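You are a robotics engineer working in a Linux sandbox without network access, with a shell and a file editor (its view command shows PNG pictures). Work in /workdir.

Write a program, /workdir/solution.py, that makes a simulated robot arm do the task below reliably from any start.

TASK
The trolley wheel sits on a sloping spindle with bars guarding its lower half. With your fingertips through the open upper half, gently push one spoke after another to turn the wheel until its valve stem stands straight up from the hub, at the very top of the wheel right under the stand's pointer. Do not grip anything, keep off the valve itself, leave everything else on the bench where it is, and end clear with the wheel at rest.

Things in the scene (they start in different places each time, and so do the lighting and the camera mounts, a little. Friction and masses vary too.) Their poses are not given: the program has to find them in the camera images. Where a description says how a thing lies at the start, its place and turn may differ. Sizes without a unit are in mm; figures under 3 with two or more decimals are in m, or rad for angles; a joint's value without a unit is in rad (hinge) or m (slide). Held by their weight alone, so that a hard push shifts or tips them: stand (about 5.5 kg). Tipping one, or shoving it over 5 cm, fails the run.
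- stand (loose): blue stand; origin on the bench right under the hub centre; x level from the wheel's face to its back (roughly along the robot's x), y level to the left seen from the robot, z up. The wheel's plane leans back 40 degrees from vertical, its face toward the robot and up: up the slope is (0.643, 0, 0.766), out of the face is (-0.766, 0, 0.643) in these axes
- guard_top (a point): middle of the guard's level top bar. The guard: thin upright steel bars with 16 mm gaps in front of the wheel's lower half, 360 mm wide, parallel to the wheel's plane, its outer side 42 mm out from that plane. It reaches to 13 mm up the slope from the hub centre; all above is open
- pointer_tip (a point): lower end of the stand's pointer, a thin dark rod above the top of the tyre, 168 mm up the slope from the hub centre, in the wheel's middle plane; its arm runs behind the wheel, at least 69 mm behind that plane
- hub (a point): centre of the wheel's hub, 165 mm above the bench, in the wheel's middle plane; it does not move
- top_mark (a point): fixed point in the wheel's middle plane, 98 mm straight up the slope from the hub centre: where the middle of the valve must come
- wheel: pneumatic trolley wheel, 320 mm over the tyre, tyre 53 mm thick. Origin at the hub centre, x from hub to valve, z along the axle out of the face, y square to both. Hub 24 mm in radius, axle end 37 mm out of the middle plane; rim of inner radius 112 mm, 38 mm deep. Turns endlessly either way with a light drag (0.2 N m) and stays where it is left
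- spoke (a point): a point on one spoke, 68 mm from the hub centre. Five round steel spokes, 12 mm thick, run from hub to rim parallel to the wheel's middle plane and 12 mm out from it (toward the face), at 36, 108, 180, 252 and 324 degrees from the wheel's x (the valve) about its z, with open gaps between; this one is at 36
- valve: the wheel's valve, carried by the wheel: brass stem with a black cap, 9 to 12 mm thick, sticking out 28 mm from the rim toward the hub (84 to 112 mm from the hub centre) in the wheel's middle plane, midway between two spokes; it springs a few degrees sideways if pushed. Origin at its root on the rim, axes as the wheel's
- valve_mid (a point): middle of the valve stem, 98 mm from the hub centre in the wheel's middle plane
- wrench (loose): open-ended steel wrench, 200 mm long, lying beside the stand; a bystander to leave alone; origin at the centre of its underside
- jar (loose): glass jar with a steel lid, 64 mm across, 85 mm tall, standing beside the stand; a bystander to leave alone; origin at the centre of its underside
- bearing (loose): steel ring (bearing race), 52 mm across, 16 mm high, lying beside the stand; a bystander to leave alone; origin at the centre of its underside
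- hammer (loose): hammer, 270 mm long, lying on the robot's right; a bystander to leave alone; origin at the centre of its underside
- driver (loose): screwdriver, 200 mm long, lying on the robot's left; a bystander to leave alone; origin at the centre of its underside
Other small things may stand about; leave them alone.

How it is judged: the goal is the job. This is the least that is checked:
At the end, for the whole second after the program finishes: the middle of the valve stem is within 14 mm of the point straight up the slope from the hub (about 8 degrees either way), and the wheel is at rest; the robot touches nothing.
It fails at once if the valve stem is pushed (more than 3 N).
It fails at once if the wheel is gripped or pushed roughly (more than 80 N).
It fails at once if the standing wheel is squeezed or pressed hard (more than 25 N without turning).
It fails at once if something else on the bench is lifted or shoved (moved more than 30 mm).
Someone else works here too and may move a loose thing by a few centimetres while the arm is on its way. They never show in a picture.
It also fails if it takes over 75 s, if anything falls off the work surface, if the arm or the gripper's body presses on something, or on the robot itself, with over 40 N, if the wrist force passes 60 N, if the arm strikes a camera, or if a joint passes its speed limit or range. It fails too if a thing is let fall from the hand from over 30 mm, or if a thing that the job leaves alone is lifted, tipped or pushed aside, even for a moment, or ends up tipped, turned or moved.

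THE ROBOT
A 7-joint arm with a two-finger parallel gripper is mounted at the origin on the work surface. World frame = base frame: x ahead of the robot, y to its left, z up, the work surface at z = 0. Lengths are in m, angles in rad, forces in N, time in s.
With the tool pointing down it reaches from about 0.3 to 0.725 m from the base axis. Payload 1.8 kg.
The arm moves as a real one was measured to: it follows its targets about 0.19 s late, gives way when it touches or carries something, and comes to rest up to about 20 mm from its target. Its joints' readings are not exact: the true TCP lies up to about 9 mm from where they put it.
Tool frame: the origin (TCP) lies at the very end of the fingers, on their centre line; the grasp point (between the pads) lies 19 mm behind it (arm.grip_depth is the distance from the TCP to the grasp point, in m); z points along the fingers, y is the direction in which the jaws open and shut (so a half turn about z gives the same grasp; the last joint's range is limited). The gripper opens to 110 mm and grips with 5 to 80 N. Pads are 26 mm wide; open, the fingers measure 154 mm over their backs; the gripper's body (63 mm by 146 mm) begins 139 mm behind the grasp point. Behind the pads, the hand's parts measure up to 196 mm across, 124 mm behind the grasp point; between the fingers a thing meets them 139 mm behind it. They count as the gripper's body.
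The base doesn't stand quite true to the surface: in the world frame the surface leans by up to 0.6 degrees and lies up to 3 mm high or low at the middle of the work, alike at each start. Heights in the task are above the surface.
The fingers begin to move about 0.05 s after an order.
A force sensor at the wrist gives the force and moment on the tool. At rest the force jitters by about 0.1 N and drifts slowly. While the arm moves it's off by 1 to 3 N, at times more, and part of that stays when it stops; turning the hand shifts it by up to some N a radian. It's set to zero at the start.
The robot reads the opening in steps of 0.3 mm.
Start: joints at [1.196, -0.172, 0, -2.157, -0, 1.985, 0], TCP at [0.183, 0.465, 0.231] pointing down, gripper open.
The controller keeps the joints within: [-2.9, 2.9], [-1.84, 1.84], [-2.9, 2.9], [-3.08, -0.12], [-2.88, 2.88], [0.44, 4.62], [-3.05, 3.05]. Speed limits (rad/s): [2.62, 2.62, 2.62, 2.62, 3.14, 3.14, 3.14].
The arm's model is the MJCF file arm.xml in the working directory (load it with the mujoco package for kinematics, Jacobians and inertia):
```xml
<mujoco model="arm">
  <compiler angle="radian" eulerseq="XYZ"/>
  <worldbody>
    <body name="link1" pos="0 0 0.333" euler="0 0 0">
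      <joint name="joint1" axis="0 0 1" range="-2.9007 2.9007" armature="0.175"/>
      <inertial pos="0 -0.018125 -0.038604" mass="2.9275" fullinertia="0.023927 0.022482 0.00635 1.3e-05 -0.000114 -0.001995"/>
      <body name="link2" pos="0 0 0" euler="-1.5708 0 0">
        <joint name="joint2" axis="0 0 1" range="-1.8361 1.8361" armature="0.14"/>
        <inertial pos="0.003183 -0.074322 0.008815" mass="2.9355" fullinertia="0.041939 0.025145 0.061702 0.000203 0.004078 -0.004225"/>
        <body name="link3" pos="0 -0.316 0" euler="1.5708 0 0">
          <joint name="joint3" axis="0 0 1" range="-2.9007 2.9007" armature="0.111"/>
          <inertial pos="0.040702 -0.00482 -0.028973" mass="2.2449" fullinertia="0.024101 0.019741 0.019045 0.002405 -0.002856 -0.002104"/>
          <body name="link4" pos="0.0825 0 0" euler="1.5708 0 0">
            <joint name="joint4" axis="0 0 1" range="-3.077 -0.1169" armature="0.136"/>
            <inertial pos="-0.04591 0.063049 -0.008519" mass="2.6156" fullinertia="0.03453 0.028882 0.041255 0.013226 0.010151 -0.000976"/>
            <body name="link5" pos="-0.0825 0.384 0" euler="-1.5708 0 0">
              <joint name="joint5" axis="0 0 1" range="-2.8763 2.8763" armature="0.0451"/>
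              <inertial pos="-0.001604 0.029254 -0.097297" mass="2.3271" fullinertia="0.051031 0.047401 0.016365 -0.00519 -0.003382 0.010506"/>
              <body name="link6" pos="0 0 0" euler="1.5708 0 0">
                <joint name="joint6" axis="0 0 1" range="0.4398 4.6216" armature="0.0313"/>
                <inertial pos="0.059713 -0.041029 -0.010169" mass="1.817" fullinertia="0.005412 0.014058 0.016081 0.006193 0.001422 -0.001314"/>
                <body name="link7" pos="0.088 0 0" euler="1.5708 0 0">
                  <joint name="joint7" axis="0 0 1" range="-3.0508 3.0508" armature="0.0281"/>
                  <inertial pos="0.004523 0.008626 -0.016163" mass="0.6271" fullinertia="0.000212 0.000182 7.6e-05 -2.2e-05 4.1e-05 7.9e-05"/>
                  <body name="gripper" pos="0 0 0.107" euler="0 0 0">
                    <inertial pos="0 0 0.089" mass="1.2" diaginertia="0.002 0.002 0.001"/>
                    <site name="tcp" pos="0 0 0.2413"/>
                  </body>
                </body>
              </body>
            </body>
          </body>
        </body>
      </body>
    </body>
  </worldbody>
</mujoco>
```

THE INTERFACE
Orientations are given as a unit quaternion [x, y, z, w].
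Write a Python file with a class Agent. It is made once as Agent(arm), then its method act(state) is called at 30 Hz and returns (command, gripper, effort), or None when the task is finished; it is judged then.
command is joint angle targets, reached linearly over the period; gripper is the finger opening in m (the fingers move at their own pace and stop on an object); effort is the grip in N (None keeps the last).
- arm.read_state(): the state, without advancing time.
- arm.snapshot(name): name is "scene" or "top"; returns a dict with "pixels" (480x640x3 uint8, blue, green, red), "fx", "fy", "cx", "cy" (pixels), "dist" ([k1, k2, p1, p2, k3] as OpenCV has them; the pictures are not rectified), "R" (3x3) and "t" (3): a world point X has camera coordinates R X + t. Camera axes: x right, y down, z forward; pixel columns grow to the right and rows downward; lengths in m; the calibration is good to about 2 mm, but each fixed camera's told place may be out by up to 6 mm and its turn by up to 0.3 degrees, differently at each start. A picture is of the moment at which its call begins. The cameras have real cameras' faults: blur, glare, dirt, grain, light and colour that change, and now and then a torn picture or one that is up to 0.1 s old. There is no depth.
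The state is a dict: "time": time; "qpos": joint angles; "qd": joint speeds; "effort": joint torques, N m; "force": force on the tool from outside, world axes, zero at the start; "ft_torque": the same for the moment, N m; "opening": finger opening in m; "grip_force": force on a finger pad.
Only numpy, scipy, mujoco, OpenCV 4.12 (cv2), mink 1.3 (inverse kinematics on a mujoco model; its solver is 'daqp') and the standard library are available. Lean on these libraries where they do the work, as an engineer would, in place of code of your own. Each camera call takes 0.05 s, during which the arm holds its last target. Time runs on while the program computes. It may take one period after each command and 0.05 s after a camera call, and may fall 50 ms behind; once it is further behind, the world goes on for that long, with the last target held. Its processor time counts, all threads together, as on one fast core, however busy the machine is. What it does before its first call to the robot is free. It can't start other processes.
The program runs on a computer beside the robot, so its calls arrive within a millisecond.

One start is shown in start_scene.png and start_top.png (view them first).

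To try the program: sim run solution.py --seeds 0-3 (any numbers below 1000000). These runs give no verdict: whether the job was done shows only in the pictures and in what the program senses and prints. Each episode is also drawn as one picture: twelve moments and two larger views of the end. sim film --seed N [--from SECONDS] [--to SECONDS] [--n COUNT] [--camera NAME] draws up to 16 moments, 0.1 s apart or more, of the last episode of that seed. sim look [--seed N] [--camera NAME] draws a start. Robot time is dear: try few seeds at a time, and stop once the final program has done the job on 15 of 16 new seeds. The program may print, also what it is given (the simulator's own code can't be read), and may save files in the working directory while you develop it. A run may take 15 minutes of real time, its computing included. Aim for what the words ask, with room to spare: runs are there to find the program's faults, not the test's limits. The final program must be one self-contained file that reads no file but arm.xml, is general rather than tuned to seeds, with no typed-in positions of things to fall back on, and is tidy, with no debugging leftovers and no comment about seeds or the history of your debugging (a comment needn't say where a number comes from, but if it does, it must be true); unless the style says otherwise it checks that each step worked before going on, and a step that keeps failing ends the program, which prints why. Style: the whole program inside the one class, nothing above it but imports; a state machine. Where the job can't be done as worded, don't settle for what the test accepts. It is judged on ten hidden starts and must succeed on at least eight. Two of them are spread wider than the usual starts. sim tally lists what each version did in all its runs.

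View /workdir/start_scene.png

View /workdir/start_top.png

```bash
cd /workdir; ls -la; sim --help; nproc; python -V
```

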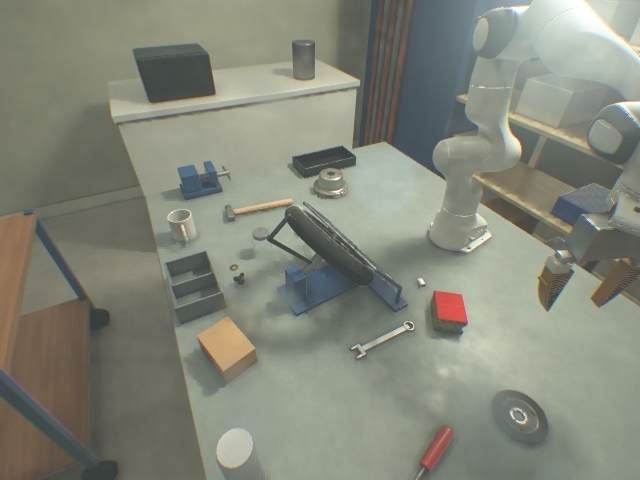

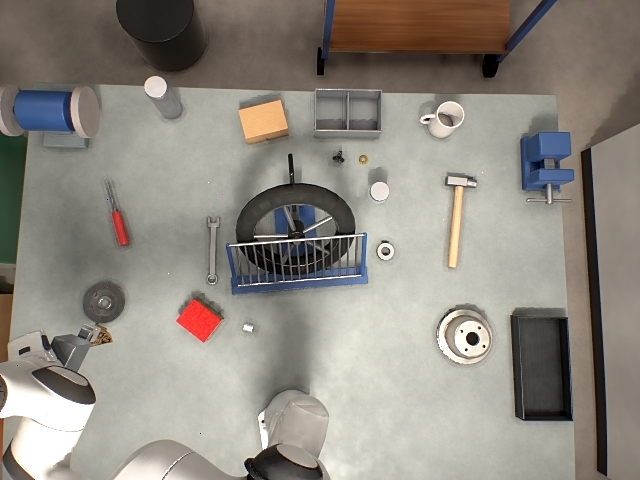

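```text
total 712
drwxr-xr-x  3 agent agent   4096 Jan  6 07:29 .
drwxr-xr-x 23 root  root    4096 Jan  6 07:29 ..
-rw-r--r--  1 agent agent   2518 Jan  1  1970 arm.xml
drwxr-xr-x  2 agent agent   4096 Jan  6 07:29 pics
-rw-r--r--  1 agent agent 336891 Jan  1  1970 start_scene.png
-rw-r--r--  1 agent agent 372192 Jan  1  1970 start_top.png
usage: sim [-h] {run,look,film,tally} ...

positional arguments:
  {run,look,film,tally}

options:
  -h, --help            show this help message and exit
4
Python 3.13.15
```

```bash
cd /workdir; for c in run look film tally; do sim $c --help; done; ls pics; python -c "
import cv2
a=cv2.imread('start_top.png')[140:310,210:390];b=cv2.imread('start_scene.png')[170:340,240:420]
cv2.imwrite('z.png',cv2.resize(cv2.hconcat([a,b]),None,fx=5,fy=5,interpolation=cv2.INTER_CUBIC))"
```

View /workdir/z.png

```text
usage: sim run [-h] [--seeds SEEDS] [--film] program

positional arguments:
  program

options:
  -h, --help     show this help message and exit
  --seeds SEEDS
  --film
usage: sim look [-h] [--seed SEED] [--camera CAMERA]

options:
  -h, --help       show this help message and exit
  --seed SEED
  --camera CAMERA
usage: sim film [-h] [--seed SEED] [--from START] [--to STOP] [--n N]
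                [--camera CAMERA]

options:
  -h, --help       show this help message and exit
  --seed SEED
  --from START
  --to STOP
  --n N
  --camera CAMERA
usage: sim tally [-h] [program]

positional arguments:
  program

options:
  -h, --help  show this help message and exit
```

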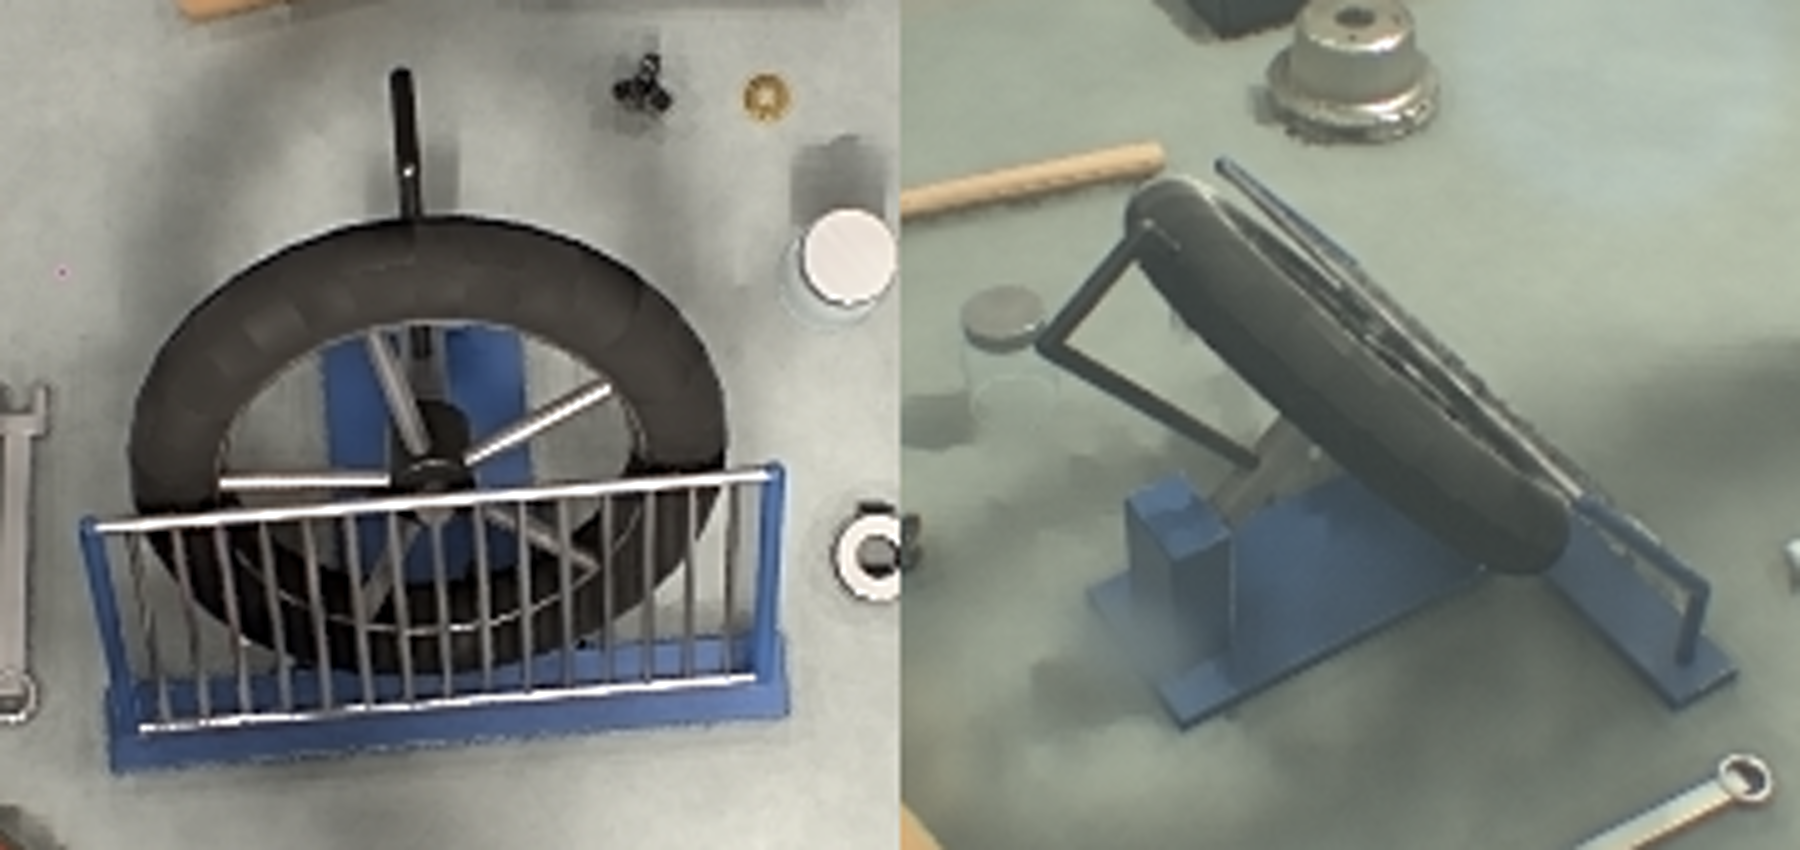

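```bash
cd /workdir; mkdir -p data; cat > grab.py <<'E'
import numpy as np, pickle, time, os
class Agent:
    def __init__(s, arm): s.arm=arm
    def act(s, st):
        d={'top':[s.arm.snapshot('top') for _ in range(6)],'scene':[s.arm.snapshot('scene') for _ in range(3)],'st':st}
        n=len([f for f in os.listdir('data') if f.startswith('g')])
        nm='data/g%d.pkl'%int(abs(d['top'][0]['t'][0])*1e7)
        pickle.dump(d,open(nm,'wb')); print(nm)
        print({k:v for k,v in d['top'][0].items() if k!='pixels'}, [a for a in dir(s.arm) if a[0]!='_'])
        return None
E
time sim run grab.py --seeds 0-7; ls data pics
```

```text
seed 0: ran (1.75 s)
  peaks (forces smoothed over 0.04 s; joint_speed as a share of its limit): {'wrist_N': 0.04, 'joint_speed': 0.0}
  printed:
    data/g297394.pkl
    {'fx': 485.0, 'fy': 485.0, 'cx': 310.5, 'cy': 219.0, 'dist': array([ 0.16, -0.22,  0.  ,  0.  ,  0.  ]), 'R': array([[-7.32710967e-03, -9.99972922e-01, -6.84956857e-04],
           [-9.91415881e-01,  7.35382571e-03, -1.30539161e-01],
           [ 1.30540664e-01, -2.77397646e-04, -9.91442917e-01]]), 't': array([-0.02973947,  0.56175724,  1.37596291])} ['MotionError', 'grip_depth', 'read_state', 'snapshot']
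seed 1: ran (1.75 s)
  peaks (forces smoothed over 0.04 s; joint_speed as a share of its limit): {'wrist_N': 0.04, 'joint_speed': 0.0}
  printed:
    data/g86262.pkl
    {'fx': 485.0, 'fy': 485.0, 'cx': 310.5, 'cy': 219.0, 'dist': array([ 0.16, -0.22,  0.  ,  0.  ,  0.  ]), 'R': array([[-0.02034812, -0.99978026, -0.00503746],
           [-0.99028278,  0.02084761, -0.13749689],
           [ 0.1375717 ,  0.00219071, -0.99048939]]), 't': array([-0.00862629,  0.55640432,  1.39609821])} ['MotionError', 'grip_depth', 'read_state', 'snapshot']
seed 2: ran (1.75 s)
  peaks (forces smoothed over 0.04 s; joint_speed as a share of its limit): {'wrist_N': 0.04, 'joint_speed': 0.0}
  printed:
    data/g438832.pkl
    {'fx': 485.0, 'fy': 485.0, 'cx': 310.5, 'cy': 219.0, 'dist': array([ 0.16, -0.22,  0.  ,  0.  ,  0.  ]), 'R': array([[ 0.01213228, -0.99967957,  0.02221617],
           [-0.99089433, -0.01499922, -0.13380377],
           [ 0.13409412, -0.02039053, -0.9907588 ]]), 't': array([-0.04388324,  0.56274973,  1.40285902])} ['MotionError', 'grip_depth', 'read_state', 'snapshot']
seed 3: ran (1.75 s)
  peaks (forces smoothed over 0.04 s; joint_speed as a share of its limit): {'wrist_N': 0.04, 'joint_speed': 0.0}
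  printed:
    data/g191515.pkl
    {'fx': 485.0, 'fy': 485.0, 'cx': 310.5, 'cy': 219.0, 'dist': array([ 0.16, -0.22,  0.  ,  0.  ,  0.  ]), 'R': array([[ 0.02327793, -0.99969201, -0.00860336],
           [-0.99395791, -0.02221935, -0.10748938],
           [ 0.10726512,  0.01105351, -0.99416901]]), 't': array([-0.01915154,  0.53874146,  1.41529312])} ['MotionError', 'grip_depth', 'read_state', 'snapshot']
seed 4: ran (1.75 s)
  peaks (forces smoothed over 0.04 s; joint_speed as a share of its limit): {'wrist_N': 0.04, 'joint_speed': 0.0}
  printed:
    data/g155775.pkl
    {'fx': 485.0, 'fy': 485.0, 'cx': 310.5, 'cy': 219.0, 'dist': array([ 0.16, -0.22,  0.  ,  0.  ,  0.  ]), 'R': array([[ 0.01316167, -0.99976936, -0.01697021],
           [-0.98980466, -0.01061957, -0.14203509],
           [ 0.14182211,  0.01866661, -0.98971614]]), 't': array([-0.01557755,  0.5646637 ,  1.3947225 ])} ['MotionError', 'grip_depth', 'read_state', 'snapshot']
seed 5: ran (1.75 s)
  peaks (forces smoothed over 0.04 s; joint_speed as a share of its limit): {'wrist_N': 0.04, 'joint_speed': 0.0}
  printed:
    data/g244553.pkl
    {'fx': 485.0, 'fy': 485.0, 'cx': 310.5, 'cy': 219.0, 'dist': array([ 0.16, -0.22,  0.  ,  0.  ,  0.  ]), 'R': array([[-0.01603299, -0.99979098,  0.01268623],
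           [-0.99193393,  0.01430888, -0.12594577],
           [ 0.12573792, -0.01460319, -0.99195601]]), 't': array([-0.0244553 ,  0.55018502,  1.39061531])} ['MotionError', 'grip_depth', 'read_state', 'snapshot']
seed 6: ran (1.75 s)
  peaks (forces smoothed over 0.04 s; joint_speed as a share of its limit): {'wrist_N': 0.04, 'joint_speed': 0.0}
  printed:
    data/g404667.pkl
    {'fx': 485.0, 'fy': 485.0, 'cx': 310.5, 'cy': 219.0, 'dist': array([ 0.16, -0.22,  0.  ,  0.  ,  0.  ]), 'R': array([[ 0.01044602, -0.99994479, -0.00113976],
           [-0.99320389, -0.01024346, -0.1159358 ],
           [ 0.11591773,  0.00234309, -0.99325606]]), 't': array([-0.04046673,  0.56254382,  1.39548414])} ['MotionError', 'grip_depth', 'read_state', 'snapshot']
seed 7: ran (1.75 s)
  peaks (forces smoothed over 0.04 s; joint_speed as a share of its limit): {'wrist_N': 0.04, 'joint_speed': 0.0}
  printed:
    data/g225327.pkl
    {'fx': 485.0, 'fy': 485.0, 'cx': 310.5, 'cy': 219.0, 'dist': array([ 0.16, -0.22,  0.  ,  0.  ,  0.  ]), 'R': array([[ 0.02869325, -0.99949379, -0.01374256],
           [-0.98931698, -0.02642991, -0.1433645 ],
           [ 0.14292871,  0.01770934, -0.98957454]]), 't': array([-0.02253273,  0.55987385,  1.37641609])} ['MotionError', 'grip_depth', 'read_state', 'snapshot']
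8 run
data:
g155775.pkl
g191515.pkl
g225327.pkl
g244553.pkl
g297394.pkl
g404667.pkl
g438832.pkl
g86262.pkl

pics:

real	1m38.901s
user	0m0.082s
sys	0m0.127s
```

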